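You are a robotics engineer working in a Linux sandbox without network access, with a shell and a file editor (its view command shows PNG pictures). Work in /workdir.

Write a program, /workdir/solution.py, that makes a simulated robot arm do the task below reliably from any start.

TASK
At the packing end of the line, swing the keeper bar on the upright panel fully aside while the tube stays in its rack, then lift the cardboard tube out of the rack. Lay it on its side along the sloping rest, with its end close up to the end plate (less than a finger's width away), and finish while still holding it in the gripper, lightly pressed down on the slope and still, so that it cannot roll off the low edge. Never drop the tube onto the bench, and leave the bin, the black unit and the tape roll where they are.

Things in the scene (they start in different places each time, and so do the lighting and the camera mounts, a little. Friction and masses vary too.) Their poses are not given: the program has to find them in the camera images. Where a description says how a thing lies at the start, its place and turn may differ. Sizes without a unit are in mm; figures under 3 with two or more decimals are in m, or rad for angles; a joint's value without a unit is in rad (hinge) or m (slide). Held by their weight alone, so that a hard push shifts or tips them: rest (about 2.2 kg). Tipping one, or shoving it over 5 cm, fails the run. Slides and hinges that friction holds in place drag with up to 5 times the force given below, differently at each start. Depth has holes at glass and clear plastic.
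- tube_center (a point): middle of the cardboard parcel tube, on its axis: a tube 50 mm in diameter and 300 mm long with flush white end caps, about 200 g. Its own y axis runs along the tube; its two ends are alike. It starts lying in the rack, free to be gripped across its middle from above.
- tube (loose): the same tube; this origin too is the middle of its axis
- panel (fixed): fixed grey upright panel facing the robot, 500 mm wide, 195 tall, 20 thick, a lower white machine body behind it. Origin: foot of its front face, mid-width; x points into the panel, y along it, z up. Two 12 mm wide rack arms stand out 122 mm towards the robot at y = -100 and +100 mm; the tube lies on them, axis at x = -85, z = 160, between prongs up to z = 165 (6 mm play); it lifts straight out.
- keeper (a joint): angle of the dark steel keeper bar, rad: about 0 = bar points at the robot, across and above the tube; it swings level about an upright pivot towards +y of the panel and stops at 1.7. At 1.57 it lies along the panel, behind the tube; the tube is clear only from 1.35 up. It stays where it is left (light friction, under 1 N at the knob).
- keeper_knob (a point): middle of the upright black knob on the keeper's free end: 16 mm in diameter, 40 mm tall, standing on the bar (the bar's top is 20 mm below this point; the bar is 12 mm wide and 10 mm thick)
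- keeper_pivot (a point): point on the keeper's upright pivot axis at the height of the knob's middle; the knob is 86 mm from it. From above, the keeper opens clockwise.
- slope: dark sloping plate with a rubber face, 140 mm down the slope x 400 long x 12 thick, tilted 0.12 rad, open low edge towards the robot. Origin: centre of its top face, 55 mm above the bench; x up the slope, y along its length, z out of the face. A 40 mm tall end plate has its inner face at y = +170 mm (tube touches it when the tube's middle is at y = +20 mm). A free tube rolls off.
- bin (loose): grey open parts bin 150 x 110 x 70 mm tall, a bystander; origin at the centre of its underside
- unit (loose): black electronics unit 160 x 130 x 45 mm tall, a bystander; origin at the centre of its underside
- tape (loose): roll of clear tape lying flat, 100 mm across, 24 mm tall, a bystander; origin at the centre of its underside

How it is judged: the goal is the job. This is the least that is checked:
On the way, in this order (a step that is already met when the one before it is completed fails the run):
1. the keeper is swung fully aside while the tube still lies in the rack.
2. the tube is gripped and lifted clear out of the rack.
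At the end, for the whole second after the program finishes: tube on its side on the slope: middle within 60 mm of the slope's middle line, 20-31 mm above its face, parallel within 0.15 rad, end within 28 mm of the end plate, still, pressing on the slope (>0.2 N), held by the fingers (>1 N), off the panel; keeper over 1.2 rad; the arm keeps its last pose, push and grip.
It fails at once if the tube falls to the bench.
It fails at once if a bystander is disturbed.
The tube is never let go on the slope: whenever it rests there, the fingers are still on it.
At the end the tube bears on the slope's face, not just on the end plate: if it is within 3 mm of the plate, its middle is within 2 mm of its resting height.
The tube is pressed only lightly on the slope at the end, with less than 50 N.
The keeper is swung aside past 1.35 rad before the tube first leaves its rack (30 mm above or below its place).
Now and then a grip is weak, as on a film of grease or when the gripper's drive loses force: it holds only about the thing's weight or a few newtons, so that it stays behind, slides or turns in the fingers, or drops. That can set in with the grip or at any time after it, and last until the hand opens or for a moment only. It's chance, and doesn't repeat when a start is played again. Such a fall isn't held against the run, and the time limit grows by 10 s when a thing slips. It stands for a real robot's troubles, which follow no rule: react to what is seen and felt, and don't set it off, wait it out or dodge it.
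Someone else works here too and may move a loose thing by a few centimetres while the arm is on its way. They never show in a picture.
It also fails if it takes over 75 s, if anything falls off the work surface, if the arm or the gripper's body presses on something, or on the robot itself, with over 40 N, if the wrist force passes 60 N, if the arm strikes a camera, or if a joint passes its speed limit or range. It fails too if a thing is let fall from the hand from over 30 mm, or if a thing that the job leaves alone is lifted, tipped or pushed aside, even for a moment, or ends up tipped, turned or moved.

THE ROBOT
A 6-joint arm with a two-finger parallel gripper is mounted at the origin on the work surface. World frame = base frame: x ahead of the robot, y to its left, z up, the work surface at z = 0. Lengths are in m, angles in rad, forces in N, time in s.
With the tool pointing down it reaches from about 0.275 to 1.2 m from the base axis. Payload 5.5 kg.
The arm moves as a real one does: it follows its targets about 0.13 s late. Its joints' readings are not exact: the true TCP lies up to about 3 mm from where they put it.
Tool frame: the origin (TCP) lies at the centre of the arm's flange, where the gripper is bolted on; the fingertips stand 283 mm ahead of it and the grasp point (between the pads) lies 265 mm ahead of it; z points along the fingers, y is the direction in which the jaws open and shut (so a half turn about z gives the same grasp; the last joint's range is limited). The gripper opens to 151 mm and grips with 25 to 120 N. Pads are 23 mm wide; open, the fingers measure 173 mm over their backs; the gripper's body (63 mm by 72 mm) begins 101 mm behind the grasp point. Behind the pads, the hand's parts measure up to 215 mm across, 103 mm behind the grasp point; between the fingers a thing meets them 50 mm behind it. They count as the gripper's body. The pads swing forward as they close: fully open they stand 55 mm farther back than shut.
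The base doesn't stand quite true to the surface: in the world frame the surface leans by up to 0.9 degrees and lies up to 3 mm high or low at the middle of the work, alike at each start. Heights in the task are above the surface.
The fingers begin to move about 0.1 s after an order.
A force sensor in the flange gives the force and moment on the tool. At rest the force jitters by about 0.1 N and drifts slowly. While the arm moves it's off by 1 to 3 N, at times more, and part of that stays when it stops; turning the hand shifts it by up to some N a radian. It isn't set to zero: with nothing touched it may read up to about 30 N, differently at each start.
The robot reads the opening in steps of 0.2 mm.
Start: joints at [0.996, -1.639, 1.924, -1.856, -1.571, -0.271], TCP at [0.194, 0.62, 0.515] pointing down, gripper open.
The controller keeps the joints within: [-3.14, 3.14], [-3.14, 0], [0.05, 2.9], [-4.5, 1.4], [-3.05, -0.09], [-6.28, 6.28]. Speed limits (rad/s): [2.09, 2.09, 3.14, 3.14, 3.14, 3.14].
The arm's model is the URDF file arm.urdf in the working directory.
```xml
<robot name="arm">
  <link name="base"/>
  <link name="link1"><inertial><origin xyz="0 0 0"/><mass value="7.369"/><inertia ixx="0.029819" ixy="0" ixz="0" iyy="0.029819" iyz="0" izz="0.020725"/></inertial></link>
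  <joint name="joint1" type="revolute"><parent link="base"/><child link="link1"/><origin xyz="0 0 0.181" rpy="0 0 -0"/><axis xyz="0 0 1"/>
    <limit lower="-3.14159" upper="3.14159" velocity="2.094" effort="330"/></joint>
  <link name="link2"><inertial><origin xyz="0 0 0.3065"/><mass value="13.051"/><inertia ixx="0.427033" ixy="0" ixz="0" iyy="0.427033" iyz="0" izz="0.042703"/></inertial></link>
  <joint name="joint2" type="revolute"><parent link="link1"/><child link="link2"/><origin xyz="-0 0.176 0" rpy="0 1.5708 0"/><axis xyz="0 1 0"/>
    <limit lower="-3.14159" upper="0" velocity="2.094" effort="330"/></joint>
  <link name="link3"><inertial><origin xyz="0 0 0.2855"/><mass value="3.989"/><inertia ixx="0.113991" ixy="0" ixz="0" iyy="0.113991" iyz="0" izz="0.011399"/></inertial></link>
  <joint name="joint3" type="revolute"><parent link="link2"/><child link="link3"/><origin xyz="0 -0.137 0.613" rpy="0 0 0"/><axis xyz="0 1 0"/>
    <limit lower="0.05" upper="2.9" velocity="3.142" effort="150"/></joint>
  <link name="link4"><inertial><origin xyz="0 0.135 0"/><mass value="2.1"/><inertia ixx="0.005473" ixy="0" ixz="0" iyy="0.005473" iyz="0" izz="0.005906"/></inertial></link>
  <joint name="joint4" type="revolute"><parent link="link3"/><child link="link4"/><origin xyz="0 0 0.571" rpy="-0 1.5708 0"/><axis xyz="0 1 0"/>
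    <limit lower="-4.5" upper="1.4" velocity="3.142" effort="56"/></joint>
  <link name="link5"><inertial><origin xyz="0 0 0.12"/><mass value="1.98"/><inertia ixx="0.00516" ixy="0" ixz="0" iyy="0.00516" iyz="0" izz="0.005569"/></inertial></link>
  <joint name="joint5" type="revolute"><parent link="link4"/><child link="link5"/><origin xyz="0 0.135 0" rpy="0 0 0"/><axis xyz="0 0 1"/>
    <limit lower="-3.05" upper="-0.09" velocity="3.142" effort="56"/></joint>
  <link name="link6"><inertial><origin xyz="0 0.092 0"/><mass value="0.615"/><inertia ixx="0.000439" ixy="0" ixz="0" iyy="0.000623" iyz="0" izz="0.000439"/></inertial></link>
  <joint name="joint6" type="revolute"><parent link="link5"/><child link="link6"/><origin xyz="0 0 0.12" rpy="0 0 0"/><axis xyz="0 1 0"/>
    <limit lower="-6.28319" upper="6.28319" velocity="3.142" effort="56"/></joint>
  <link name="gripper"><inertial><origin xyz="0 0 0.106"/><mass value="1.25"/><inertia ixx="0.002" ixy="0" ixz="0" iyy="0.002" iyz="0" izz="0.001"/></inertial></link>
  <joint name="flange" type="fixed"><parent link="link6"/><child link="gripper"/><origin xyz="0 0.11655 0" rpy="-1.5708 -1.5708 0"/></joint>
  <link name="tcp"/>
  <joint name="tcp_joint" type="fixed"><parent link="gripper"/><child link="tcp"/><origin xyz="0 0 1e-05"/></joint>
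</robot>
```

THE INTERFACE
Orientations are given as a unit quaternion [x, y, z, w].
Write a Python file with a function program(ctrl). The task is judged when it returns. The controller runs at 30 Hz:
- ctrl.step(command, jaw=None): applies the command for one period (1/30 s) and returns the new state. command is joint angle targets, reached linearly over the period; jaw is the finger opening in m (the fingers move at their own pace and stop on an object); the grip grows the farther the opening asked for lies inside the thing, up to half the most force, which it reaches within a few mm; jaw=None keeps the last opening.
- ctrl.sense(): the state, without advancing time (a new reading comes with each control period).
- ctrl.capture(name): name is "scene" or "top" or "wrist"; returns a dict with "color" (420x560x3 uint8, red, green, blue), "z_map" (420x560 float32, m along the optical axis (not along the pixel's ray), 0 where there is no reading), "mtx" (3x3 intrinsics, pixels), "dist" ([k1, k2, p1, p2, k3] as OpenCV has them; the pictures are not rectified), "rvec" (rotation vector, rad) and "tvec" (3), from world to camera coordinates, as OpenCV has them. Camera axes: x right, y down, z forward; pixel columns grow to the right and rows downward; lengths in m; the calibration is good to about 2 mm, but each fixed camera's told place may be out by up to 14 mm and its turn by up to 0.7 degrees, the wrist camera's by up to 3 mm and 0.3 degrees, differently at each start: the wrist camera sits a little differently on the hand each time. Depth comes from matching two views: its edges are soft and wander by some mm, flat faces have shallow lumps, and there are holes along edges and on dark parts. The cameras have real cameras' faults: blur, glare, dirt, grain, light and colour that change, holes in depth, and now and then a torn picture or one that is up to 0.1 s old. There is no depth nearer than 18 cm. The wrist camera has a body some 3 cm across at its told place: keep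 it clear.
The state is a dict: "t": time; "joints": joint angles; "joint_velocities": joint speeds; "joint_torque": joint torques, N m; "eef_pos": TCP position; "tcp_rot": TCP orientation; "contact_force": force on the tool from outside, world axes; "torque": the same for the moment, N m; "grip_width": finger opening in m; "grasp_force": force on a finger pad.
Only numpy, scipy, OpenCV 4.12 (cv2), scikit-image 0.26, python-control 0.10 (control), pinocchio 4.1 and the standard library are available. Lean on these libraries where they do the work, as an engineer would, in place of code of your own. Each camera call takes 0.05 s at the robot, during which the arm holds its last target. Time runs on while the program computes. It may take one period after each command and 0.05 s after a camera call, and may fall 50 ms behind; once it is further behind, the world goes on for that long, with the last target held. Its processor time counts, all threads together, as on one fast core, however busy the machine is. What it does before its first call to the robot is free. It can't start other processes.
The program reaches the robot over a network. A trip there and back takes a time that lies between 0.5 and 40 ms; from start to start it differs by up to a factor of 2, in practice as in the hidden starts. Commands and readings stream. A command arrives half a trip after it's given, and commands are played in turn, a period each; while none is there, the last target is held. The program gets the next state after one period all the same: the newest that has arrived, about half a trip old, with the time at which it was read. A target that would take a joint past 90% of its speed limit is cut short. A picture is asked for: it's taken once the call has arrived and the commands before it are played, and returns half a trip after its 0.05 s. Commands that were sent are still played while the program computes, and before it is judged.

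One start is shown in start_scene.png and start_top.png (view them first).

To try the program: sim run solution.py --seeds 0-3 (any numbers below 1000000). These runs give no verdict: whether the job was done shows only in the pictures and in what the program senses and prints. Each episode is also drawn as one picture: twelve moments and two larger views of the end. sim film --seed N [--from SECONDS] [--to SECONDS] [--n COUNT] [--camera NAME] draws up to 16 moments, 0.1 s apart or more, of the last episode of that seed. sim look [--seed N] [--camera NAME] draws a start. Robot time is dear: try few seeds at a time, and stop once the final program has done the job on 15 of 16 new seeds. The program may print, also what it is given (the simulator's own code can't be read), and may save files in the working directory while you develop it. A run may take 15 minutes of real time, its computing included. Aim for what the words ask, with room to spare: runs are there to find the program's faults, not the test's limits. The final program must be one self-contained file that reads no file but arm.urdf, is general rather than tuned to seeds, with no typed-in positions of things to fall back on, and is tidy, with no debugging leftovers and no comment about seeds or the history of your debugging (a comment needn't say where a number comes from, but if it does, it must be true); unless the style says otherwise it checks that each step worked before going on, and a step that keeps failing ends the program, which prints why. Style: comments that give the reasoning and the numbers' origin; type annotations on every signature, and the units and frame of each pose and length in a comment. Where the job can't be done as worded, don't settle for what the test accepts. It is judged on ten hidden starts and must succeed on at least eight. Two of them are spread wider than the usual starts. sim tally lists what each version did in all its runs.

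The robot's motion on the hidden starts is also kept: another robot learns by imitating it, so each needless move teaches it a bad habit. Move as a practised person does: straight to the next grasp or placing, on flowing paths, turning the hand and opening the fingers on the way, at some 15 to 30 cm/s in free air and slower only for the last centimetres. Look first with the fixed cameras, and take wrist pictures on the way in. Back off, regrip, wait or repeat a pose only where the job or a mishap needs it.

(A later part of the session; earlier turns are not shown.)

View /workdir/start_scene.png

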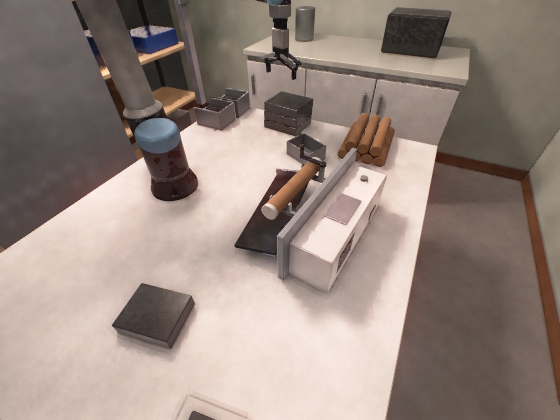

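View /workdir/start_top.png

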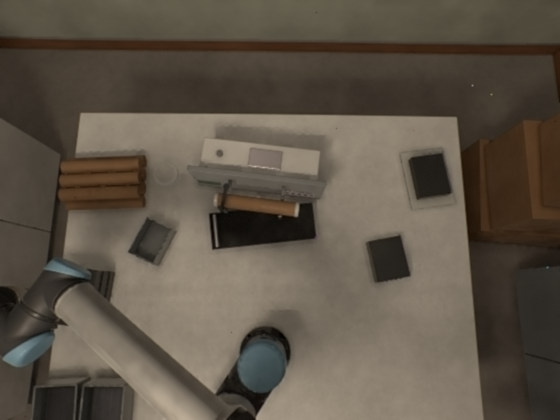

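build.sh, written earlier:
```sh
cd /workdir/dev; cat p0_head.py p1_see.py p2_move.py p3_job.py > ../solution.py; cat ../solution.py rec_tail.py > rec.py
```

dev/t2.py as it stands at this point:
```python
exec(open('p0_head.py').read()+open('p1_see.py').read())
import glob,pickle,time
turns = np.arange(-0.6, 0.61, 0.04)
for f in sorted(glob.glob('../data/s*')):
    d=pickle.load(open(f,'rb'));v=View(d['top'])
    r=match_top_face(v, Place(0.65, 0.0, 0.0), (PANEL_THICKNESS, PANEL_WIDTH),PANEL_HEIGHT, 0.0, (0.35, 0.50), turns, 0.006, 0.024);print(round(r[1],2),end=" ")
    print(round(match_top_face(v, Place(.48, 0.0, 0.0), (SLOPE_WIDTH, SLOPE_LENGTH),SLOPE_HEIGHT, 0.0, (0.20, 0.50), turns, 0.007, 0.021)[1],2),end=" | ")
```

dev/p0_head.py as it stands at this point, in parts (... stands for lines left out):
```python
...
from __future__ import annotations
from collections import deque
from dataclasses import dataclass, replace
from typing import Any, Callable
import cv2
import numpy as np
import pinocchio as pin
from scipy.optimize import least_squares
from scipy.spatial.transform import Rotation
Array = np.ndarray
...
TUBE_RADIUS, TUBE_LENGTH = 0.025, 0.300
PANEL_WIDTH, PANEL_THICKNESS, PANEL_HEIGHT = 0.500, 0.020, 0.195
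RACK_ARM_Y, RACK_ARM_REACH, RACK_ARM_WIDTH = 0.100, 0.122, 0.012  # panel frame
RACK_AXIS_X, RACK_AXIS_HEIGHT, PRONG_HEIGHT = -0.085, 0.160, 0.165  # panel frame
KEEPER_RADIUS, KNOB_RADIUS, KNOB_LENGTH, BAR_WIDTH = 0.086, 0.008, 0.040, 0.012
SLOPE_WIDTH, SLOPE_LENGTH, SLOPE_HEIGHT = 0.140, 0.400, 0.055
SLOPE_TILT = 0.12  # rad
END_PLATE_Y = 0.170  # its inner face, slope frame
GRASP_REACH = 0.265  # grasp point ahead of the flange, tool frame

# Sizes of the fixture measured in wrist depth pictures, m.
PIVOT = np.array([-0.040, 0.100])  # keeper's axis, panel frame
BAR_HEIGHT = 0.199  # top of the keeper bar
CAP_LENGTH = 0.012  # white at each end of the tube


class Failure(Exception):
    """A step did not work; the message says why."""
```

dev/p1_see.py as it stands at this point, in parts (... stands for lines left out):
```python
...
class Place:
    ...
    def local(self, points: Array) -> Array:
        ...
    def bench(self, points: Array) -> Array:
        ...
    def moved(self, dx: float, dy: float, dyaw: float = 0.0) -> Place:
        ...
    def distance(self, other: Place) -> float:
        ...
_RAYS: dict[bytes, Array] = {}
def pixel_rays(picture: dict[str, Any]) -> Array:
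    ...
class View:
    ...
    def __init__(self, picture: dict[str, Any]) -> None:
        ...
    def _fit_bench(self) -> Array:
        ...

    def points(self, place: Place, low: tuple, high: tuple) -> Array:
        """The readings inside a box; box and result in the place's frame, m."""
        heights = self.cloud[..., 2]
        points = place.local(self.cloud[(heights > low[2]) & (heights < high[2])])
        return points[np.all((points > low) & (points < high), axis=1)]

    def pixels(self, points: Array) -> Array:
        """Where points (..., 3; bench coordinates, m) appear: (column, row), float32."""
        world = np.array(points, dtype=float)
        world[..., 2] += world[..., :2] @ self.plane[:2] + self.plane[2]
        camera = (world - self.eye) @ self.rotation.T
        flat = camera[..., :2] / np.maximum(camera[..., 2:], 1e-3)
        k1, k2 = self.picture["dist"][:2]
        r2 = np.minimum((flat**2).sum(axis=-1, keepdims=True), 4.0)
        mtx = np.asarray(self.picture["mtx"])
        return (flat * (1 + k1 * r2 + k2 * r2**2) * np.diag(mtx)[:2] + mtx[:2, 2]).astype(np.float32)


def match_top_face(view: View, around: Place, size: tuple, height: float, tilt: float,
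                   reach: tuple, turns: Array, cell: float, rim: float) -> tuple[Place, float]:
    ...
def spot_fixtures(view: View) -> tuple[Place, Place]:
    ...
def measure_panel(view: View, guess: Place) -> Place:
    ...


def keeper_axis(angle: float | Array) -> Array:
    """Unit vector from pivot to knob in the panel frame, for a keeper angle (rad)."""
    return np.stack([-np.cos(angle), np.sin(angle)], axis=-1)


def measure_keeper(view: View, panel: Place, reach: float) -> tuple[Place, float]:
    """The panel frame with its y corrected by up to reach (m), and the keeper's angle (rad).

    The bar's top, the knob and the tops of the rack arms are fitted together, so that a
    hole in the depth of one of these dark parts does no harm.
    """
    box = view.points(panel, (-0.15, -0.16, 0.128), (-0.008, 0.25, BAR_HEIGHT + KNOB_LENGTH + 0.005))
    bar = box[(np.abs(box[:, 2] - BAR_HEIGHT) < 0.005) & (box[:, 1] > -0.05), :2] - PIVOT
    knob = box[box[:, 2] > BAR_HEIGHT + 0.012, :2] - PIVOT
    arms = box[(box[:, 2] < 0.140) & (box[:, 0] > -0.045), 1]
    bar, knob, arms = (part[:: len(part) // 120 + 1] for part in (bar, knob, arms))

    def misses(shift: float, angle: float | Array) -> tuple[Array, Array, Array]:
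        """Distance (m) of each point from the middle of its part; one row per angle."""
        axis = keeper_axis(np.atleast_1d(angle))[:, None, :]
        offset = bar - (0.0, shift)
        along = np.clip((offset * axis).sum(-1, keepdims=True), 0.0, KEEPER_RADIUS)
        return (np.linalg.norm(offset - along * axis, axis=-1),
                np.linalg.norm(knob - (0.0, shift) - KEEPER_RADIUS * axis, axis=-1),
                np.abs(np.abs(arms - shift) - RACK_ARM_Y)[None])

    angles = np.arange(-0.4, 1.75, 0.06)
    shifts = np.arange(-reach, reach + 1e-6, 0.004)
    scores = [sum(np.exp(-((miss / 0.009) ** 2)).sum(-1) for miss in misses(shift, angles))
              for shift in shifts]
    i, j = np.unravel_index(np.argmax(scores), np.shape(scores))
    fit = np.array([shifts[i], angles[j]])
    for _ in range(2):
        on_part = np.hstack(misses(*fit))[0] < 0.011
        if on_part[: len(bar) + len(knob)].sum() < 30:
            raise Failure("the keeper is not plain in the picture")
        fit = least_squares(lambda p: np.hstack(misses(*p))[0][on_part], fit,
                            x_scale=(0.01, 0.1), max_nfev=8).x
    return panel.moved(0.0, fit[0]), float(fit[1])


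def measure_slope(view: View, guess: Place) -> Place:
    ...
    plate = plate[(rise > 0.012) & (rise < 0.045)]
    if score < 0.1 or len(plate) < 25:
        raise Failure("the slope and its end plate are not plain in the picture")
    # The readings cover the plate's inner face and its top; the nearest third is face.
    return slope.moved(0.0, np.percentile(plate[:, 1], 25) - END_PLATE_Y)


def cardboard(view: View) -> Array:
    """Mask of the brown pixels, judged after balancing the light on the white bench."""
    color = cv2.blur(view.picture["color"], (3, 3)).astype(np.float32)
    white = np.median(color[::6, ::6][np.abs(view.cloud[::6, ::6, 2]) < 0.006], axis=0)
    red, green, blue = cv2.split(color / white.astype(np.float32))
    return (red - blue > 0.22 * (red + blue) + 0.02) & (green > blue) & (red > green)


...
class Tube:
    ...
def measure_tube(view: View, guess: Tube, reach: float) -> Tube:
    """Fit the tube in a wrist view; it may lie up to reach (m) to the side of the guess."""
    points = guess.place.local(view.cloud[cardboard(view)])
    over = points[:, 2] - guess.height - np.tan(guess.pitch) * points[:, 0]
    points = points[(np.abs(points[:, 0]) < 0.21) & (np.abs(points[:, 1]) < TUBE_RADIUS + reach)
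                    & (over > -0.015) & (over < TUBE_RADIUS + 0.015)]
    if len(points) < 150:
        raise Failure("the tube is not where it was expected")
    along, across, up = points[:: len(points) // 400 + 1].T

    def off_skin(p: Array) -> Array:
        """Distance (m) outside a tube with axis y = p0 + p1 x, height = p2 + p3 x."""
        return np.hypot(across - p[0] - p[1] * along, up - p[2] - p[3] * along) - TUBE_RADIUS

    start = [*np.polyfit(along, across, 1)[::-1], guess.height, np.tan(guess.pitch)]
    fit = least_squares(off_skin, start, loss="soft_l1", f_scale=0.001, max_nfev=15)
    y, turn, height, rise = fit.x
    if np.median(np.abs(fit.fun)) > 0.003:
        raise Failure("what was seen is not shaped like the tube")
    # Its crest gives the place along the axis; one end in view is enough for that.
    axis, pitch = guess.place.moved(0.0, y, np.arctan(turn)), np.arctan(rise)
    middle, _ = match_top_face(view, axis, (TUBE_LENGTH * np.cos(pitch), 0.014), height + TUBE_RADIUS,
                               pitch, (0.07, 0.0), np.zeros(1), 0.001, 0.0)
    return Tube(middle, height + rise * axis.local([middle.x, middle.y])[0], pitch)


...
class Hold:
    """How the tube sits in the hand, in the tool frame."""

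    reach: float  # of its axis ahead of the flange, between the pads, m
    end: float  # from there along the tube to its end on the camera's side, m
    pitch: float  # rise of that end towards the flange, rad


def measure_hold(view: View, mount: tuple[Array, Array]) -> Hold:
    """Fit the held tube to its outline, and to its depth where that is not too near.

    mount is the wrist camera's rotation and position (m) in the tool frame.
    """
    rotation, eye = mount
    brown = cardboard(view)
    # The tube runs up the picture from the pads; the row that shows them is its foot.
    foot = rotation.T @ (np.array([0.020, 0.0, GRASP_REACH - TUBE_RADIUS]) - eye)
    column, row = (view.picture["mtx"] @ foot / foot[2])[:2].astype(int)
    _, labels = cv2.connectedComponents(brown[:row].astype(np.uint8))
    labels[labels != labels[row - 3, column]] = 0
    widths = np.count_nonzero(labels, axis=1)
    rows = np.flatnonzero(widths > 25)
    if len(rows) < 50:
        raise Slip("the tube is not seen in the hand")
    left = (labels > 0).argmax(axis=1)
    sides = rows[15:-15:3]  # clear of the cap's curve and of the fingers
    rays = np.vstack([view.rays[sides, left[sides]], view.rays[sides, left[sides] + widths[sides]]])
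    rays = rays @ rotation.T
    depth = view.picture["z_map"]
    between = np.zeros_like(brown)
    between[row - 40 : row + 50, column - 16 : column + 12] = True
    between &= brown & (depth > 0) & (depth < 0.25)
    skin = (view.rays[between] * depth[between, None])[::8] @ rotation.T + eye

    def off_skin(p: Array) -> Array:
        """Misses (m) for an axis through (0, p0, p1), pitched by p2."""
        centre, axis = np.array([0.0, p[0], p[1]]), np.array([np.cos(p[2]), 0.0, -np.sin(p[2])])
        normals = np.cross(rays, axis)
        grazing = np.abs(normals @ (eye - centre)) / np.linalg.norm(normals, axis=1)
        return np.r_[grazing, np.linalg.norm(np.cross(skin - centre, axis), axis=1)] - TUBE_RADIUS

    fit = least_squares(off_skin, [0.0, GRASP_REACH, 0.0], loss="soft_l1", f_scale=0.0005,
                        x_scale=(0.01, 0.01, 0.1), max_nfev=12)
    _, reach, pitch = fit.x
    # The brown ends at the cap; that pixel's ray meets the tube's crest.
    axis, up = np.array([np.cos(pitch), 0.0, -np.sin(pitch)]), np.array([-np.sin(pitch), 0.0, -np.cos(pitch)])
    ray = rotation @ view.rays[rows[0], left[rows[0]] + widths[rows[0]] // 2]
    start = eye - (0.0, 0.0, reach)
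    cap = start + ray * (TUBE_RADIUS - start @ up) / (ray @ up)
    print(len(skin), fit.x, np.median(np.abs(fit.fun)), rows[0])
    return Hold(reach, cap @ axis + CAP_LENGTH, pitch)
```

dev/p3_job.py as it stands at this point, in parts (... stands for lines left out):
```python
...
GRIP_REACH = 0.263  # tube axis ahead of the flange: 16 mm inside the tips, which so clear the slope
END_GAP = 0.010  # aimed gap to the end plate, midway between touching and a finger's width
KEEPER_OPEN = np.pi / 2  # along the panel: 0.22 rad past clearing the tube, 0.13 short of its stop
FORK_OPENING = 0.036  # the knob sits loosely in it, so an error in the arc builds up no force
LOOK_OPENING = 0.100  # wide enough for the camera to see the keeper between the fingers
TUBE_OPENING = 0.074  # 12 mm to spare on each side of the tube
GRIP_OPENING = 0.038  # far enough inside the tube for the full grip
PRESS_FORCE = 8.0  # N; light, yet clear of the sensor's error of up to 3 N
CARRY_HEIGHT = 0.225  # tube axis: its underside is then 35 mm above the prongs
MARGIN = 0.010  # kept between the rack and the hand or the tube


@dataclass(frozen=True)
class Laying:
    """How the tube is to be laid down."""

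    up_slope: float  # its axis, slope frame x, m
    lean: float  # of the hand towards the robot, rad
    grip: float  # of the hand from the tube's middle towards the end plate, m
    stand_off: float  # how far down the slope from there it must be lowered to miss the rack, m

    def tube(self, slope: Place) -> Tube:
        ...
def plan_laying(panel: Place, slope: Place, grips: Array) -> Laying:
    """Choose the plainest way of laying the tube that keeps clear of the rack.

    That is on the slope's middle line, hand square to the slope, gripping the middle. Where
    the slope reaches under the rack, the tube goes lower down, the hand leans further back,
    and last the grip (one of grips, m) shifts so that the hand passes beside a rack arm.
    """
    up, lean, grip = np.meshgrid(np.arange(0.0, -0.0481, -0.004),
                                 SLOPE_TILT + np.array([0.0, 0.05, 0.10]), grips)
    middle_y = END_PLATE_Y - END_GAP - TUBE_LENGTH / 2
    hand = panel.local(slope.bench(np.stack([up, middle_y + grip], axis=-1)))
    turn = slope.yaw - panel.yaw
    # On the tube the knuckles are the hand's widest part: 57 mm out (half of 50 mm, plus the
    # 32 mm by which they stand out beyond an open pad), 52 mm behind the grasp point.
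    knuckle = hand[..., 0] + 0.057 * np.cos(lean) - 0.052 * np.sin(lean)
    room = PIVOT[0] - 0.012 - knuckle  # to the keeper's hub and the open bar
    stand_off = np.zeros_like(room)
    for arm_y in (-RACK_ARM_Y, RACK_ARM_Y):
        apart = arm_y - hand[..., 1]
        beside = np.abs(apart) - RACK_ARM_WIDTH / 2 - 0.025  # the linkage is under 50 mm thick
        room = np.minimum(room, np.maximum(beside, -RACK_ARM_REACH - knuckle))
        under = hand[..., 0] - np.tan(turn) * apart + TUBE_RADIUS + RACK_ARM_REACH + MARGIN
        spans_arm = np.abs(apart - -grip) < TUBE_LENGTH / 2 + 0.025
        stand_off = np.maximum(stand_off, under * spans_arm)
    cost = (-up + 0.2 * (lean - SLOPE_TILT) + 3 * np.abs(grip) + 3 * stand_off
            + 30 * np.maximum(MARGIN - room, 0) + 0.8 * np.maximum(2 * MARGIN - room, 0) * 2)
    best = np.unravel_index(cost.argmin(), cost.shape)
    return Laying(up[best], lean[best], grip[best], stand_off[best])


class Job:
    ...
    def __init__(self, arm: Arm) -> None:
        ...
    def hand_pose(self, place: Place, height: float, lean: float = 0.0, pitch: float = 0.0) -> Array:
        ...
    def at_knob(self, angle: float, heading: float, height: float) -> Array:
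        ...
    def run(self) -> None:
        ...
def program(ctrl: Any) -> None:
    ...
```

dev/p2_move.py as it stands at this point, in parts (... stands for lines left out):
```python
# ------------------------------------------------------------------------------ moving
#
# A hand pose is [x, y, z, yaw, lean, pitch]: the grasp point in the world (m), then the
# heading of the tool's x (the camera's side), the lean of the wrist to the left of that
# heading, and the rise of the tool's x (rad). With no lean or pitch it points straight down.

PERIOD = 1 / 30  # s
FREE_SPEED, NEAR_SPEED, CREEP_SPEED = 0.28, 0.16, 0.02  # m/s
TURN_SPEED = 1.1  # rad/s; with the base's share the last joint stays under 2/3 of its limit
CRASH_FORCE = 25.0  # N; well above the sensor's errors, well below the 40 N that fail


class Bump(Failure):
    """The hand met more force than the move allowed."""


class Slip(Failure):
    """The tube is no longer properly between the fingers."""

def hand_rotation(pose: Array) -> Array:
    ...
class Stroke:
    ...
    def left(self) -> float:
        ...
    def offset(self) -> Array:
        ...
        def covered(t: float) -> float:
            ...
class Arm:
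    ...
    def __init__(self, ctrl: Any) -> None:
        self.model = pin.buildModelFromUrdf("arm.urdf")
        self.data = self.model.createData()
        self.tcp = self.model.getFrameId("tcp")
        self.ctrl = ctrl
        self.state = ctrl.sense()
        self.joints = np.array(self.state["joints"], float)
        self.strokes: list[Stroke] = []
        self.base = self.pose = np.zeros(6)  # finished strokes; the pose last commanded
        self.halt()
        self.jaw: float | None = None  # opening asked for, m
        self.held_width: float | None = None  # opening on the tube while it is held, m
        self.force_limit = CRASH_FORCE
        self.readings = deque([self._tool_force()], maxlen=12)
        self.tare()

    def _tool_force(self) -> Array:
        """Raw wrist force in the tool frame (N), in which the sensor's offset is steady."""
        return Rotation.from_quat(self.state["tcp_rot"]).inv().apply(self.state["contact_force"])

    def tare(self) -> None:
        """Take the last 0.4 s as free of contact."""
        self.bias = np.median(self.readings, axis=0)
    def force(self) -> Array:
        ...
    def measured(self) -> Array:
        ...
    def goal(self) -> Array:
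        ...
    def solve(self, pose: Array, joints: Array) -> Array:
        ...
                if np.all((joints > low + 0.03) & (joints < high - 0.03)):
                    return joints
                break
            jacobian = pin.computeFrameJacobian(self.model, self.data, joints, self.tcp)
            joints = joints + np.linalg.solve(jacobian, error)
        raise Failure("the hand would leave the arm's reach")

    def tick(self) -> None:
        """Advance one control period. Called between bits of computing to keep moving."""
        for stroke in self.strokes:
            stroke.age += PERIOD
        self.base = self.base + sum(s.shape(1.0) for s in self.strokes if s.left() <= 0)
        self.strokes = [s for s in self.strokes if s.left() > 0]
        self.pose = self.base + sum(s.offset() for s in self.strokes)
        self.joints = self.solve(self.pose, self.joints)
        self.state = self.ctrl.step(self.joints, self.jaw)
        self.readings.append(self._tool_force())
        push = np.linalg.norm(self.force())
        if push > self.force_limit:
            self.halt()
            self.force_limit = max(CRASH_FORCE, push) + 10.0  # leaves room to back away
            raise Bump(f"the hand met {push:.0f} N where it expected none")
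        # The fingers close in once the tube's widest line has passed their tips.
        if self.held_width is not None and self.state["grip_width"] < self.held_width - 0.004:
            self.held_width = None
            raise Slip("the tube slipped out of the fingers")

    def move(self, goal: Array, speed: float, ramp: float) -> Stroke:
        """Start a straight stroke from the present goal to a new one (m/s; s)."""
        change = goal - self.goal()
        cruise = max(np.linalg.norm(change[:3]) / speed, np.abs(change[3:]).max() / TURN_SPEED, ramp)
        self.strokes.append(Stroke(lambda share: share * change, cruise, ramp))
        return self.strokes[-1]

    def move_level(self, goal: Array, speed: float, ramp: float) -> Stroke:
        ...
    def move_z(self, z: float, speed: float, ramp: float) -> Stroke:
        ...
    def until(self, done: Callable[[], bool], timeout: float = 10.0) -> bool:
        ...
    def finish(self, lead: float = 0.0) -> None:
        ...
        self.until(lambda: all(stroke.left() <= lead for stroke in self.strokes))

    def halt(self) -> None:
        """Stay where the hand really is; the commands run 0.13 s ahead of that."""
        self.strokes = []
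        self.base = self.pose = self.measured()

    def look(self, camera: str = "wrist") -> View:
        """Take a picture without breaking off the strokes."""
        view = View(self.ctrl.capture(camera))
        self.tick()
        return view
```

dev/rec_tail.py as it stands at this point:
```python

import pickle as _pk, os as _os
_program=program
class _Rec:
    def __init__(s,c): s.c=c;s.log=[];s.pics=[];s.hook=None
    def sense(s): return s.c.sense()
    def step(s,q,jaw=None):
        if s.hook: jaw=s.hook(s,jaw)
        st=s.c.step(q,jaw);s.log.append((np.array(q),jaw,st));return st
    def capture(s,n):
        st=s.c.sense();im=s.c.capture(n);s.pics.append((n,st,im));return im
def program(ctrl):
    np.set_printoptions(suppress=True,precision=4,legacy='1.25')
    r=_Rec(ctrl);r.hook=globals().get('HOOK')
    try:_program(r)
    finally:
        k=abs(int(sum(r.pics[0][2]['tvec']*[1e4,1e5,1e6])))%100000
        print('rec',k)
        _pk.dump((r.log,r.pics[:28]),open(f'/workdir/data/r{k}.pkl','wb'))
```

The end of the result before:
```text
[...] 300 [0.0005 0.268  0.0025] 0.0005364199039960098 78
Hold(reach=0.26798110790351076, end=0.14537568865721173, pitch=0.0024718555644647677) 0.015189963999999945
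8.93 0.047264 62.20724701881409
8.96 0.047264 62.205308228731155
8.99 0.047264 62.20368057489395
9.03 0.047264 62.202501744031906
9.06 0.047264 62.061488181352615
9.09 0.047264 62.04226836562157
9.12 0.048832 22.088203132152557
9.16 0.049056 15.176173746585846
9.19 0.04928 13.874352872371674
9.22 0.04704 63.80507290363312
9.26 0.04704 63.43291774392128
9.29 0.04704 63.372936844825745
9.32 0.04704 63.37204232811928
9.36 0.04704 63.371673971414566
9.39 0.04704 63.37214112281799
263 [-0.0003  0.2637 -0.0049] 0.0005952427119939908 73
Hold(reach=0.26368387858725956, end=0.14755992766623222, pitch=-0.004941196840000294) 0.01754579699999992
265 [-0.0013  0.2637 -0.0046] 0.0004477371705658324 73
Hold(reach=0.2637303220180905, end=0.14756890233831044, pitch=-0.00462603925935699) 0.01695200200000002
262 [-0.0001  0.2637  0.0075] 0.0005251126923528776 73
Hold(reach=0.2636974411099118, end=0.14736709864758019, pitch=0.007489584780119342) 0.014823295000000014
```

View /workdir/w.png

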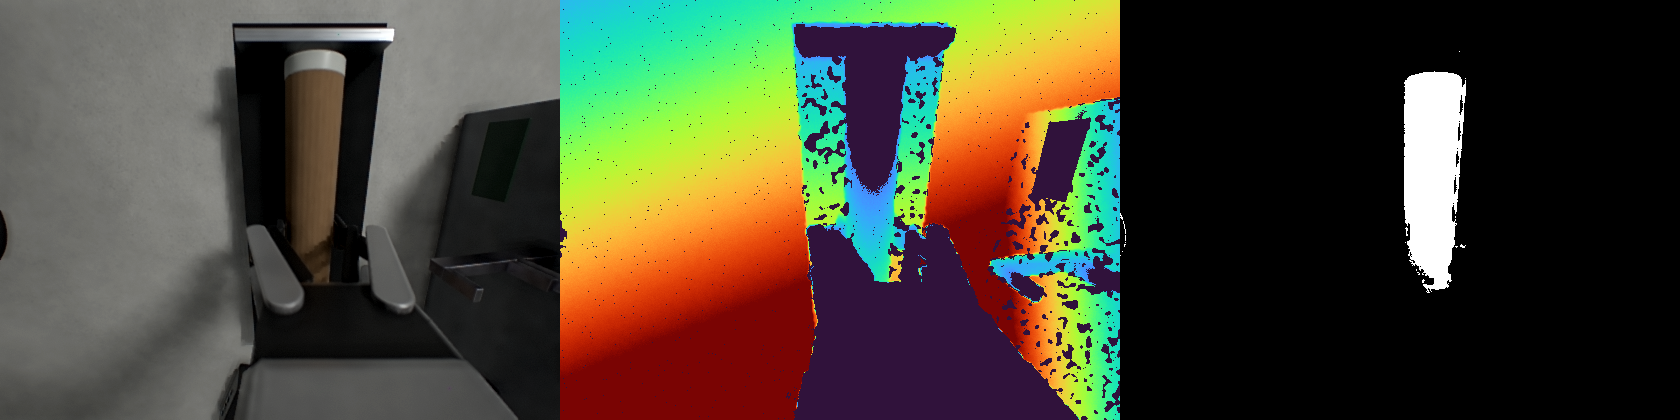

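```bash
cd /workdir/dev; python3 - <<'E'
s=open('p0_head.py').read().replace('CAP_LENGTH = 0.012','CAP_LENGTH = 0.015');open('p0_head.py','w').write(s)
s=open('p1_see.py').read()
i=s.index('def measure_hold')
s=s[:i]+'''def measure_hold(view: View, mount: tuple[Array, Array]) -> Hold:
    """Fit the held tube to its outline, and to its depth where that is not too near.

    mount is the wrist camera's rotation (camera to tool) and position (m) in the tool frame.
    """
    rotation, eye = mount
    brown = view.cardboard()
    # The tube runs up the picture from its foot, the pixel just beside the pads.
    foot = rotation.T @ (np.array([0.020, 0.0, GRASP_REACH - TUBE_RADIUS]) - eye)
    column, row = (view.picture["mtx"] @ foot / foot[2])[:2].astype(int)
    _, labels = cv2.connectedComponents(brown[:row].astype(np.uint8))
    body = brown[:row] & (labels == np.bincount(labels[-20:, column - 10 : column + 10].ravel()).argmax())
    rows = np.flatnonzero(body.sum(axis=1) > 25)
    if len(rows) < 50 or rows[0] == 0:
        raise Failure("the tube and its end are not seen in the hand")
    left, right = body.argmax(axis=1), body.shape[1] - 1 - body[:, ::-1].argmax(axis=1)
    sides = rows[15:-15:3]  # clear of the cap's curve and of the fingers
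    rays = np.vstack([view.rays[sides, left[sides]], view.rays[sides, right[sides]]]) @ rotation.T
    patch = np.s_[row - 40 : row + 50 : 3, column - 16 : column + 12 : 3]
    depth = view.picture["z_map"][patch]
    on_tube = brown[patch] & (depth > 0) & (depth < 0.25)
    skin = (view.rays[patch] * depth[..., None])[on_tube] @ rotation.T + eye

    def off_skin(p: Array) -> Array:
        """Misses (m) for an axis through (0, p0, p1), pitched by p2."""
        centre, axis = np.array([0.0, p[0], p[1]]), np.array([np.cos(p[2]), 0.0, -np.sin(p[2])])
        normals = np.cross(rays, axis)
        grazing = np.abs(normals @ (eye - centre)) / np.linalg.norm(normals, axis=1)
        return np.r_[grazing, np.linalg.norm(np.cross(skin - centre, axis), axis=1)] - TUBE_RADIUS

    fit = least_squares(off_skin, [0.0, GRASP_REACH, 0.0], loss="soft_l1", f_scale=0.0005,
                        x_scale=(0.01, 0.01, 0.1), max_nfev=12)
    side, reach, pitch = fit.x
    if np.median(np.abs(fit.fun)) > 0.002 or abs(side) > 0.008 or abs(reach - GRASP_REACH) > 0.035:
        raise Failure("what is seen between the fingers does not fit the tube")
    # The brown ends at the cap, and that pixel's ray meets the tube on its crest.
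    axis = np.array([np.cos(pitch), 0.0, -np.sin(pitch)])
    up = np.array([-np.sin(pitch), 0.0, -np.cos(pitch)])
    ray = rotation @ view.rays[rows[0], (left[rows[0]] + right[rows[0]]) // 2]
    start = eye - (0.0, 0.0, reach)
    cap = start + ray * (TUBE_RADIUS - start @ up) / (ray @ up)
    return Hold(reach, cap @ axis + CAP_LENGTH, pitch)


def spot_tubes(view: View) -> list[Tube]:
    """Rough poses of all slim brown things on the bench."""
    mask = view.cardboard() & (view.cloud[..., 2] > 0.01) & (view.cloud[..., 2] < 0.24)
    count, labels, stats, _ = cv2.connectedComponentsWithStats(
        cv2.dilate(mask.astype(np.uint8), np.ones((5, 5), np.uint8)))
    tubes = []
    for label in np.flatnonzero(stats[1:count, cv2.CC_STAT_AREA] > 250) + 1:
        points = view.cloud[mask & (labels == label)].astype(float)
        middle = np.median(points, axis=0)
        axis = np.linalg.eigh(np.cov(points.T))[1][:, -1]
        axis *= np.sign(axis[1])
        along = (points - middle) @ axis
        girth = np.linalg.norm(np.cross(points - middle, axis), axis=1)
        first, last = np.percentile(along, (1, 99))
        if 0.10 < last - first < TUBE_LENGTH + 0.02 and np.percentile(girth, 90) < 0.035:
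            x, y, height = middle + axis * (first + last) / 2
            # A camera above sees the upper half, on average 20 mm over the axis.
            tubes.append(Tube(Place(x, y, np.arctan2(axis[1], axis[0])), height - 0.020, np.arcsin(axis[2])))
    return tubes


'''
i=s.index('def cardboard');j=s.index('@dataclass(frozen=True)\nclass Tube')
s=s[:i]+s[j:]
s=s.replace('cardboard(view)','view.cardboard()')
s=s.replace('''    def pixels(self''','''    def cardboard(self) -> Array:
        """Mask of the brown pixels, judged after balancing the light on the white bench."""
        color = cv2.blur(self.picture["color"], (3, 3))
        white = np.median(color[::6, ::6][np.abs(self.cloud[::6, ::6, 2]) < 0.006], axis=0)
        red, green, blue = (part * np.float32(1 / level) for part, level in zip(cv2.split(color), white))
        return (red - blue > 0.22 * (red + blue) + 0.02) & (red > green)

    def pixels(self''')
open('p1_see.py','w').write(s)

s=open('p2_move.py').read()
s=s.replace("0.28, 0.16, 0.02  # m/s","0.28, 0.16, 0.008  # m/s")
s=s.replace('''        self.held_width: float | None = None  # opening on the tube while it is held, m
''','''        self.holding = False  # the tube should be in the hand
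        self.faltered = False  # the grip force has dipped since this was last cleared
''')
s=s.replace('''    def tick(self) -> None:
        """Advance one control period. Called between bits of computing to keep moving."""
        for stroke in self.strokes:
            stroke.age += PERIOD
''','''    def tick(self, advance: float = PERIOD) -> None:
        """Send one command, advance (s) further along. Also called between bits of computing."""
        for stroke in self.strokes:
            stroke.age += advance
''')
i=s.index("        # The fingers close in once");j=s.index("    def move(self")
s=s[:i]+'''        if self.holding:
            self.faltered |= self.state["grasp_force"] < FIRM_GRIP
            # Only fingers that have closed in on nothing prove the tube gone.
            if self.state["grip_width"] < self.jaw + 0.002 and self.state["grasp_force"] < 2.0:
                self.holding = False
                raise Slip("the tube slipped out of the fingers")

'''+s[j:]
s=s.replace('''CRASH_FORCE = 25.0  # N; well above the sensor's errors, well below the 40 N that fail
''','''CRASH_FORCE = 25.0  # N; well above the sensor's errors, well below the 40 N that fail
FIRM_GRIP = 40.0  # N on a pad; a sound grip gives 60
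PICTURE_TIME = 0.05  # s for which the arm holds its target at each picture
''')
i=s.index("    def look(self")
s=s[:i]+'''    def brake(self) -> None:
        """Let every stroke run out from its present speed."""
        for stroke in self.strokes:
            if stroke.age < stroke.cruise:
                share, shape = max(stroke.age, 1e-6) / stroke.cruise, stroke.shape
                stroke.shape = lambda s, share=share, shape=shape: shape(s * share)
                stroke.cruise *= share
        self.finish()

    def look(self, camera: str = "wrist") -> View:
        """Take a picture. The commands around it make up its time, so the pace holds."""
        self.tick(PERIOD + PICTURE_TIME / 2)
        view = View(self.ctrl.capture(camera))
        self.tick(PERIOD + PICTURE_TIME / 2)
        return view


'''
open('p2_move.py','w').write(s)
E
cat > p3_job.py <<'E'
# ----------------------------------------------------------------------------- the job

GRIP_REACH = 0.263  # tube axis ahead of the flange, m: the tips then end 9 mm short of its underside
END_GAP = 0.010  # m to the end plate, midway between touching and a finger's width
KEEPER_OPEN = np.pi / 2  # along the panel: 0.22 rad past clearing the tube, 0.13 short of its stop
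KEEPER_CLEAR = 1.45  # rad; the 1.35 that is needed, plus room for the error of measuring
LOOK_OPENING = 0.100  # m; the camera then sees the keeper between the fingers
FORK_OPENING = 0.036  # m; the knob sits loosely in it, so an error in the arc builds up no force
TUBE_OPENING = 0.074  # m; 12 mm to spare on each side of the tube
GRIP_OPENING = 0.038  # m; far enough inside the tube for the full grip
TRAVEL_HEIGHT = 0.280  # grasp point, m; the tips pass over the knob, the tallest thing here
CARRY_HEIGHT = 0.235  # tube axis, m; its underside is then 45 mm above the prongs
TOUCH_FORCE = 4.5  # N; the moving sensor is off by up to 3 N
PRESS_FORCE = 8.0  # N; light, yet sure to be a press despite that error
MARGIN = 0.010  # m kept between the rack and the hand or the tube
TRIES = 4


@dataclass(frozen=True)
class Laying:
    """How the tube is to be laid down."""

    up_slope: float  # its axis, slope frame x, m
    lean: float  # of the hand towards the robot, rad
    grip: float  # of the hand from the tube's middle towards the end plate, m
    stand_off: float  # how much further down the slope it must come down to miss the rack, m


def plan_laying(panel: Place, slope: Place, grips: Array) -> Laying:
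    """Choose the plainest way of laying the tube that keeps clear of the rack.

    That is on the slope's middle line, hand square to the slope, gripping the middle. Where
    the slope reaches under the rack, the tube goes lower down (at most 48 of the 60 mm
    allowed) and the hand leans further back. Last, the grip shifts (to one of grips, m) so
    that the hand passes beside a rack arm, or the tube is slid in under the arms.
    """
    up, lean, grip = np.meshgrid(np.linspace(0.0, -0.048, 13), SLOPE_TILT + np.array([0.0, 0.04, 0.08]), grips)
    hand = panel.local(slope.bench(np.stack([up, END_PLATE_Y - END_GAP - TUBE_LENGTH / 2 + grip], axis=-1)))
    # The knuckles are the hand's widest part. From the sizes of the open hand they stand
    # 32 mm outside a pad's face, and some 52 mm behind the grasp point.
    knuckle = hand[..., 0] + (TUBE_RADIUS + 0.032) * np.cos(lean) - 0.052 * np.sin(lean)
    room = PIVOT[0] - BAR_WIDTH - knuckle  # to the open keeper
    stand_off = np.zeros_like(room)
    for x, y in ((-RACK_ARM_REACH, -RACK_ARM_Y), (-RACK_ARM_REACH, RACK_ARM_Y),
                 (PIVOT[0] - KNOB_RADIUS, PIVOT[1] + KEEPER_RADIUS)):  # what juts out furthest
        apart = y - hand[..., 1]
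        beside = np.abs(apart) - RACK_ARM_WIDTH / 2 - HAND_THICKNESS / 2
        room = np.minimum(room, np.maximum(beside, x - knuckle))
        overlap = hand[..., 0] - np.tan(slope.yaw - panel.yaw) * apart + TUBE_RADIUS + MARGIN - x
        stand_off = np.maximum(stand_off, overlap * (np.abs(apart + grip) < TUBE_LENGTH / 2 + 2 * MARGIN))
    cost = (-up + 0.2 * (lean - SLOPE_TILT) + 3 * np.abs(grip) + 3 * stand_off
            + 30 * np.maximum(MARGIN - room, 0) + 1.5 * np.maximum(2 * MARGIN - room, 0))
    best = np.unravel_index(cost.argmin(), cost.shape)
    if room[best] < 0:
        raise Failure("the rack leaves the hand no room over the slope")
    return Laying(up[best], lean[best], grip[best], stand_off[best])


class Job:
    """The steps of the task, and what is known of the scene."""

    def __init__(self, arm: Arm) -> None:
        self.arm = arm
        self.plane = np.zeros(3)  # the bench in the world, from the latest wrist view
        self.hold = Hold(GRIP_REACH, TUBE_LENGTH / 2, 0.0)
        self.panel, self.slope, self.spares = self.survey()

    def survey(self) -> tuple[Place, Place, Array]:
        """From a fixed camera: panel, slope, and the other cardboard about (world x, y; m)."""
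        for camera in ("top", "scene") * 2:
            try:
                view = View(self.arm.ctrl.capture(camera))
                panel, slope = spot_fixtures(view)
            except Failure as trouble:
                print(f"{camera} camera: {trouble}")
                continue
            brown = view.cloud[view.cardboard() & (view.cloud[..., 2] > 0.01)][:, :2]
            return panel, slope, brown[np.linalg.norm(panel.local(brown) - (RACK_AXIS_X, 0), axis=1) > 0.25]
        raise Failure("no fixed camera shows the panel and the slope")

    def look(self) -> View:
        """Take a wrist picture; heights are from now on reckoned from its bench."""
        view = self.arm.look()
        self.plane = view.plane
        return view

    def hand_pose(self, place: Place, height: float, lean: float = 0.0, pitch: float = 0.0) -> Array:
        """Hand pose (world) with the grasp point at a place and height (m)."""
        return np.array([place.x, place.y, height + self.plane @ (place.x, place.y, 1.0), place.yaw, lean, pitch])

    def racked_tube(self) -> Tube:
        """The tube as it lies in the middle of the rack."""
        return Tube(self.panel.moved(RACK_AXIS_X, 0.0, np.pi / 2), RACK_AXIS_HEIGHT)

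    def follow_slope(self, view: View) -> bool:
        """Update the slope, which someone may have moved; tell whether the view showed it."""
        try:
            self.slope = measure_slope(view, self.slope)
            return True
        except Failure:
            return False
        finally:
            self.arm.tick()

    def follow_hold(self, view: View) -> bool:
        """Update how the tube sits in the hand; tell whether the view showed it."""
        try:
            self.hold = measure_hold(view, self.arm.mount)
            return True
        except Failure:
            return False
        finally:
            self.arm.tick()

    def rise(self) -> None:
        """Go straight up to where the hand can travel."""
        self.arm.move_z(max(self.arm.goal()[2], TRAVEL_HEIGHT), NEAR_SPEED, 0.35)
        self.arm.finish(0.2)
        self.arm.force_limit = CRASH_FORCE

    # The keeper

    def at_knob(self, angle: float, heading: float, height: float) -> Array:
        """Hand pose over the knob for a keeper angle; heading (rad) is in the panel frame."""
        return self.hand_pose(self.panel.moved(*(PIVOT + KEEPER_RADIUS * keeper_axis(angle)), heading), height)

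    def find_knob(self, angle: float) -> tuple[View, float]:
        """Arch over to where the knob is thought to be (keeper angle, rad) and measure it.

        The camera comes in on the robot's side, from where it sees panel, keeper and slope.
        """
        arm = self.arm
        arm.jaw = LOOK_OPENING
        over = self.at_knob(angle, np.pi - angle, TRAVEL_HEIGHT + 0.06)
        across = arm.move_level(over, FREE_SPEED, 0.6)
        arm.move_z(over[2], NEAR_SPEED, max(across.left() / 2 - 0.3, 0.3))
        arm.finish(0.45)
        arm.move_z(over[2] - 0.05, NEAR_SPEED, 0.45)
        arm.until(lambda: across.left() < 0.2)
        view = self.look()
        self.panel = measure_panel(view, self.panel)
        self.panel, angle = measure_keeper(view, self.panel, 0.048)
        arm.tick()
        if angle is None:
            raise Failure("the keeper is not plain in the picture")
        return view, angle

    def swing_keeper(self, view: View, angle: float) -> None:
        """Lower the fingers round the knob like a fork and take it along its arc."""
        arm = self.arm
        height = BAR_HEIGHT + 0.028  # the tips, 18 mm lower, pass 10 mm over the bar
        heading = np.pi - angle  # jaws along the knob's path
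        knob = self.at_knob(angle, heading, height)
        arm.jaw = FORK_OPENING
        arm.tare()
        arm.force_limit = 15.0  # the keeper needs at most 5 N
        across = arm.move_level(knob, NEAR_SPEED, 0.25)
        arm.until(lambda: across.left() < 0.5)
        arm.move_z(knob[2], NEAR_SPEED, 0.4)
        self.follow_slope(view)
        arm.finish(0.25)
        sweep = KEEPER_OPEN - angle
        slack = (FORK_OPENING / 2 - KNOB_RADIUS) / KEEPER_RADIUS  # the knob trails the fork's middle

        def arc(share: float) -> Array:
            return self.at_knob(angle + share * (sweep + slack), heading - share * sweep, height) - knob

        arm.strokes.append(Stroke(arc, max(sweep / SWING_SPEED, 0.35), 0.35))
        arm.finish(0.15)
        # The fork now lies open towards the tube's middle, so the hand can leave at once.
        arm.move_z(knob[2] + TRAVEL_HEIGHT - height, NEAR_SPEED, 0.35)
        arm.finish(0.6)
        arm.force_limit = CRASH_FORCE

    def open_keeper(self) -> View:
        """Swing the keeper aside; return the view, from over the tube, that shows it open."""
        angle = 0.1
        for _ in range(TRIES):
            try:
                view, angle = self.find_knob(angle)
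                if angle < KEEPER_CLEAR:
                    self.swing_keeper(view, angle)
                view = self.come_over(self.racked_tube())
                self.panel, seen = measure_keeper(view, measure_panel(view, self.panel), 0.008)
                self.arm.tick()
                if seen is not None and seen >= KEEPER_CLEAR:
                    return view
                angle = KEEPER_OPEN if seen is None else seen
                raise Failure("the keeper is not seen to be fully aside")
            except Failure as trouble:
                print(f"{trouble}; trying the keeper again")
                self.rise()
        raise Failure("the keeper could not be swung aside")

    # Taking the tube

    def come_over(self, tube: Tube) -> View:
        """Travel to above the tube and take a picture as the hand starts down."""
        arm = self.arm
        arm.jaw = TUBE_OPENING
        over = self.hand_pose(tube.place, TRAVEL_HEIGHT, reaching_lean(tube))
        across = arm.move_level(over, FREE_SPEED, 0.45)
        arm.until(lambda: across.left() < 0.3)
        arm.move_z(over[2] - 0.045, NEAR_SPEED, 0.4)
        arm.until(lambda: across.left() < 0.22)
        return self.look()

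    def grasp(self, view: View, tube: Tube) -> Array:
        """Go down on the tube and close; return the hand pose of the grasp."""
        arm = self.arm
        grip = plan_laying(self.panel, self.slope, np.linspace(-0.03, 0.04, 15)).grip
        self.hold = Hold(GRIP_REACH, TUBE_LENGTH / 2 - grip, 0.0)
        pose = self.holding_pose(tube, reaching_lean(tube))
        arm.tare()
        arm.force_limit = 15.0
        across = arm.move_level(pose, NEAR_SPEED, 0.25)
        arm.until(lambda: across.left() < 0.55)
        arm.move_z(pose[2], NEAR_SPEED, 0.4)
        self.follow_slope(view)
        arm.finish(0.1)
        arm.jaw = GRIP_OPENING
        arm.force_limit = CRASH_FORCE + 10.0  # closing may nudge the tube against a prong
        firm = arm.until(lambda: arm.state["grasp_force"] > FIRM_GRIP, 0.8)
        if not firm or abs(arm.state["grip_width"] - 2 * TUBE_RADIUS) > 0.006:
            arm.jaw = TUBE_OPENING
            arm.until(lambda: arm.state["grip_width"] > TUBE_OPENING - 0.005, 1.0)
            raise Slip("the fingers did not get a firm grip")
        arm.holding, arm.faltered = True, False
        return pose

    def holding_pose(self, tube: Tube, lean: float) -> Array:
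        """Hand pose that puts the tube, held as it now is, at the given pose."""
        pose = self.hand_pose(tube.place, tube.height, lean, tube.pitch - self.hold.pitch)
        axis = np.array([np.cos(self.hold.pitch), 0.0, -np.sin(self.hold.pitch)])
        middle = (0.0, 0.0, self.hold.reach - GRASP_REACH) + (self.hold.end - TUBE_LENGTH / 2) * axis
        pose[:3] -= hand_rotation(pose) @ middle
        return pose

    def lift(self, tube: Tube, grasp: Array) -> None:
        """Lift straight up. A tube that slides is put back at once, while that is still easy."""
        arm = self.arm
        top = grasp[2] + CARRY_HEIGHT - tube.height
        arm.move_z(top, NEAR_SPEED, 0.4)
        arm.until(lambda: arm.pose[2] > grasp[2] + 0.012)
        seen = self.follow_hold(arm.look())
        weak = arm.state["grasp_force"] < FIRM_GRIP
        if weak or not seen or self.hold.reach > GRIP_REACH + 0.006 or abs(self.hold.pitch) > 0.1:
            arm.brake()
            arm.faltered = not seen
            self.follow_hold(arm.look())
            self.lower(grasp[2] + self.hold.reach - GRIP_REACH, press=False)
            arm.holding, arm.jaw = False, TUBE_OPENING
            arm.until(lambda: arm.state["grip_width"] > TUBE_OPENING - 0.005, 1.0)
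            raise Slip("the grip was unsound, so the tube was put back")
        arm.until(lambda: arm.pose[2] > top - 0.035)
        arm.force_limit = CRASH_FORCE

    def find_tube(self) -> Tube:
        """After a mishap, find where the tube has come to rest."""
        arm = self.arm
        last = None
        for _ in range(24):
            tube = None
            for camera in ("wrist", "scene", "top"):
                found = [t for t in spot_tubes(arm.look(camera)) if np.hypot(t.place.x, t.place.y) < 1.0
                         and not np.any(np.hypot(*(self.spares - (t.place.x, t.place.y)).T) < 0.05)]
                if found:
                    tube = min(found, key=lambda t: t.place.distance(self.slope))
                    break
            if tube and last and abs(last.place.local([tube.place.x, tube.place.y])[1]) < 0.003:
                return tube
            last = tube
            arm.until(lambda: False, 0.2)
        raise Failure("the tube is not to be seen lying still")

    # Laying it down

    def laying_pose(self, stand_off: bool) -> Array:
        """Hand pose with the tube on the slope, or at its stand-off down the slope's plane."""
        plan = plan_laying(self.panel, self.slope, np.array([TUBE_LENGTH / 2 - self.hold.end]))
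        up = plan.up_slope - plan.stand_off * stand_off
        height = SLOPE_HEIGHT + up * np.tan(SLOPE_TILT) + TUBE_RADIUS / np.cos(SLOPE_TILT)
        place = self.slope.moved(up, END_PLATE_Y - END_GAP - TUBE_LENGTH / 2, np.pi / 2)
        # A pitch under 0.04 rad is within the error of measuring it.
        pitch = self.hold.pitch if abs(self.hold.pitch) < 0.04 else 0.0
        return self.holding_pose(Tube(place, height, pitch), plan.lean)

    def carry(self) -> None:
        """Bring the tube to 5 cm above its place, looking on the way."""
        arm = self.arm
        pose = self.laying_pose(True)
        across = arm.move_level(pose, FREE_SPEED, 0.45)
        # The first 0.35 s of the descent stay above the prongs.
        arm.until(lambda: across.left() < 0.35)
        down = arm.move_z(pose[2] + 0.05, 0.22, 0.45)
        seen = False
        for stroke, lead in ((across, 0.15), (down, 0.35)):
            arm.until(lambda: stroke.left() < lead)
            arm.faltered = False
            view = self.look()
            if not self.follow_hold(view):
                arm.faltered = True
            seen |= self.follow_slope(view)
            pose = self.laying_pose(True)
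            shift = np.abs(np.delete(pose - arm.goal(), 2)) @ (1, 1, 0.15, 0.05, 0.15)
            arm.move_level(pose, NEAR_SPEED, 0.2)
        if not seen:
            raise Failure("the slope's end plate is not in view")
        if shift > 0.008:  # too much to make up while passing the end plate
            arm.finish(0.1)

    def lower(self, z: float, press: bool, stop_short: float = 0.0) -> None:
        """Lower the held tube until it touches, which is expected at hand z (world, m).

        The contact is stiff (measured: 30 N on meeting it at 20 mm/s), so the speed falls
        with the distance left. With stop_short (m) it ends that far above instead.
        """
        arm = self.arm
        arm.tare()
        arm.force_limit = 45.0
        speed = 0.0
        while arm.force()[2] < TOUCH_FORCE:
            left = arm.goal()[2] - z
            # Going on past 5 mm would set the fingertips down: the tube is yielding in a weak grip.
            if left < (stop_short or -0.005):
                return
            fastest = 0.02 if arm.faltered else NEAR_SPEED  # it may have slid since the picture
            speed = min(speed + 0.5 * PERIOD, fastest, max(3.0 * left, CREEP_SPEED))
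            arm.base = arm.base - (0, 0, speed * PERIOD, 0, 0, 0)
            arm.tick()
        arm.halt()

    def press(self, z: float) -> float:
        """Settle on a light press, going no lower than hand z (world, m); return it (N)."""
        arm = self.arm
        pushes: deque[float] = deque(maxlen=8)
        for _ in range(round(4.0 / PERIOD)):
            arm.tick()
            pushes.append(arm.force()[2])
            error = pushes[-1] - PRESS_FORCE
            # 0.2 mm/s per N is calm on this contact despite the arm's lag.
            speed = 0.0002 * np.clip(error, -PRESS_FORCE, 5.0)
            if len(pushes) == pushes.maxlen:
                if np.abs(np.array(pushes) - PRESS_FORCE).max() < 2.5 or arm.base[2] <= z:
                    break
                if max(pushes) < TOUCH_FORCE:
                    speed = -CREEP_SPEED / 2
            arm.base = arm.base + (0, 0, speed * PERIOD, 0, 0, 0)
        return float(np.mean(pushes))

    def lay(self) -> None:
        """Set the tube on the slope, press it lightly and check how it lies."""
        arm = self.arm
        outside, pose = self.laying_pose(True), self.laying_pose(False)
        if np.linalg.norm(pose - outside) > 0.001:
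            self.lower(outside[2], False, 0.007)
            arm.force_limit = 15.0
            arm.move(pose + (0, 0, 0.007, 0, 0, 0), 0.08, 0.25)
            arm.finish(0.1)
        self.lower(pose[2], True)
        push = self.press(pose[2] - 0.005)
        view = arm.look()
        self.follow_hold(view)
        miss = (self.laying_pose(False) - arm.measured())[:3]
        along = Place(0.0, 0.0, self.slope.yaw).local(miss)[1]
        print(f"pressing with {push:.1f} N, {1000 * (END_GAP + along):.0f} mm from the end plate", miss, self.hold)
        if abs(miss[2]) > 0.005 or abs(along) > 0.007:
            raise Failure("the tube does not lie where it should")

    def run(self) -> None:
        """Do the job, starting a step afresh after a mishap."""
        arm = self.arm
        view, tube = self.open_keeper(), self.racked_tube()
        for _ in range(TRIES + 1):
            try:
                if not arm.holding:
                    if view is None:
                        tube = self.find_tube()
                        print(tube)
                        view = self.come_over(tube)
                    tube = measure_tube(view, tube, 0.025)
                    arm.tick()
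                    print(tube, self.panel, self.slope)
                    self.lift(tube, self.grasp(view, tube))
                self.carry()
                print(self.slope, self.hold, plan_laying(self.panel, self.slope, np.array([TUBE_LENGTH / 2 - self.hold.end])))
                self.lay()
                return
            except Failure as trouble:
                print(f"{trouble}; trying again", arm.state['t'])
                view = None
                arm.brake()
                self.rise()
        raise Failure("the tube could not be laid on the slope")


def reaching_lean(tube: Tube) -> float:
    return 0.0


def program(ctrl: Any) -> None:
    """Entry point."""
    cv2.setNumThreads(1)
    try:
        Job(Arm(ctrl)).run()
    except Failure as trouble:
        print(f"stopped: {trouble}")
E
python3 - <<'E'
s=open('p3_job.py').read()
s=s.replace("TRIES = 4","SWING_SPEED = 1.4  # rad/s of the keeper: 12 cm/s at the knob\nHAND_THICKNESS = 0.050\nTRIES = 4")
open('p3_job.py','w').write(s)
s=open('p1_see.py').read()
s=s.replace("reach: float) -> tuple[Place, float]:\n    \"\"\"The panel frame with","reach: float) -> tuple[Place, float | None]:\n    \"\"\"The panel frame with")
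s=s.replace('''            raise Failure("the keeper is not plain in the picture")''','''            return panel.moved(0.0, shifts[i] if len(arms) > 20 else 0.0), None''')
s=s.replace("does no harm.\n","does no harm. The angle is None if the\n    keeper is hidden.\n")
open('p1_see.py','w').write(s)
s=open('p2_move.py').read()
s=s.replace('''        view = View(self.ctrl.capture(camera))
''','''        view = View(self.ctrl.capture(camera))
''')
s=s.replace('''        self.tare()

    def _tool''','''        self.tare()
        # The wrist camera's rotation and position (m) in the tool frame, read while at rest.
        picture = ctrl.capture("wrist")
        pixel_rays(picture)
        to_tool = Rotation.from_quat(self.state["tcp_rot"]).as_matrix().T
        to_world = cv2.Rodrigues(np.asarray(picture["rvec"], float))[0].T
        self.mount = to_tool @ to_world, to_tool @ (-to_world @ picture["tvec"] - self.state["eef_pos"])

    def _tool''')
open('p2_move.py','w').write(s)
s=open('rec_tail.py').read()
s=s.replace("r.pics[0][2]","r.pics[1][2]")
s=s.replace("        st=s.c.step(q,jaw);","        dt=_tm.process_time()-s.t0\n        if dt>.055:print('cpu',round(dt,3),s.c.sense()['t'])\n        st=s.c.step(q,jaw);s.t0=_tm.process_time();").replace("s.hook=None","s.hook=None;s.t0=_tm.process_time()").replace("os as _os","time as _tm").replace("im=s.c.capture(n);","im=s.c.capture(n);s.t0=_tm.process_time();")
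open('rec_tail.py','w').write(s)
E
sh build.sh; cd ..; sim run dev/rec.py --seeds 1,4,5
```

```text
seed 1: ran (13.12 s, 0.11 s of it while the program computed)
  peaks (forces smoothed over 0.04 s; joint_speed as a share of its limit): {'wrist_N': 9.32, 'joint_speed': 0.51}
  printed:
    cpu 0.148 0.2167
    Tube(place=Place(x=0.603602003724235, y=-0.12729208233034428, yaw=1.661275574316995), height=0.1601718540549386, pitch=0.0007363997900333398) Place(x=0.6889954109887912, y=-0.12055051584141252, yaw=0.09045819510961806) Place(x=0.5123669895719825, y=0.06397318617471785, yaw=-0.059999999999999484)
    Place(x=0.5044435005136936, y=0.06548690997628809, yaw=-0.059999999999999415) Hold(reach=0.2629704634990462, end=0.15026063793490985, pitch=-0.00211642932742438) Laying(up_slope=0.0, lean=0.12, grip=-0.000260637934909852, stand_off=-0.0)
    pressing with 6.9 N, 10 mm from the end plate [ 0.0001  0.0002 -0.0005] Hold(reach=0.26267506436234966, end=0.15002855037170254, pitch=0.007033287536287489)
    rec 85714
seed 4: ran (12.76 s, 0.05 s of it while the program computed)
  peaks (forces smoothed over 0.04 s; joint_speed as a share of its limit): {'wrist_N': 14.02, 'joint_speed': 0.5}
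  printed:
    cpu 0.14 0.15
    Tube(place=Place(x=0.564429650365826, y=-0.07057894754154226, yaw=1.4479795784822023), height=0.16006346408576153, pitch=-0.0007113395871063847) Place(x=0.6488712791049472, y=-0.07854083087202825, yaw=-0.1175929434839208) Place(x=0.5412621106207554, y=0.0892014556540336, yaw=-0.039999999999999446)
    Place(x=0.5373253184147506, y=0.09086081831179711, yaw=-0.03999999999999934) Hold(reach=0.263270800165073, end=0.15081621101077075, pitch=0.011234302589294325) Laying(up_slope=-0.032, lean=0.12, grip=-0.0008162110107707565, stand_off=0.0)
    pressing with 7.8 N, 9 mm from the end plate [-0.     -0.0006 -0.0002] Hold(reach=0.26312775677535755, end=0.15138560753442348, pitch=0.012475612983328247)
    rec 84418
seed 5: ran (13.37 s, 0.35 s of it while the program computed)
  peaks (forces smoothed over 0.04 s; joint_speed as a share of its limit): {'wrist_N': 11.42, 'joint_speed': 0.52}
  printed:
    cpu 0.124 0.2833
    Tube(place=Place(x=0.5102714037143875, y=0.02011589360604776, yaw=1.4888699509578947), height=0.15818774761968077, pitch=-8.834702684355674e-05) Place(x=0.5950284284976411, y=0.016852209344311045, yaw=-0.07386265455880779) Place(x=0.43978737319895295, y=0.01368406390992014, yaw=-0.03999999999999942)
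    Place(x=0.4436837528824501, y=0.01101492708059082, yaw=-0.039999999999999314) Hold(reach=0.26450863833995264, end=0.1505281802917594, pitch=0.009465661930521785) Laying(up_slope=-0.008, lean=0.12, grip=-0.0005281802917594114, stand_off=0.001306174427148546)
    pressing with 7.8 N, 10 mm from the end plate [-0.     -0.      0.0018] Hold(reach=0.2646266934169887, end=0.1505459718803726, pitch=0.01069188119877504)
    rec 76183
seed 1 drawn, picture: /workdir/pics/film_49_1.png
seed 4 drawn, picture: /workdir/pics/film_49_4.png
seed 5 drawn, picture: /workdir/pics/film_49_5.png
3 run
```

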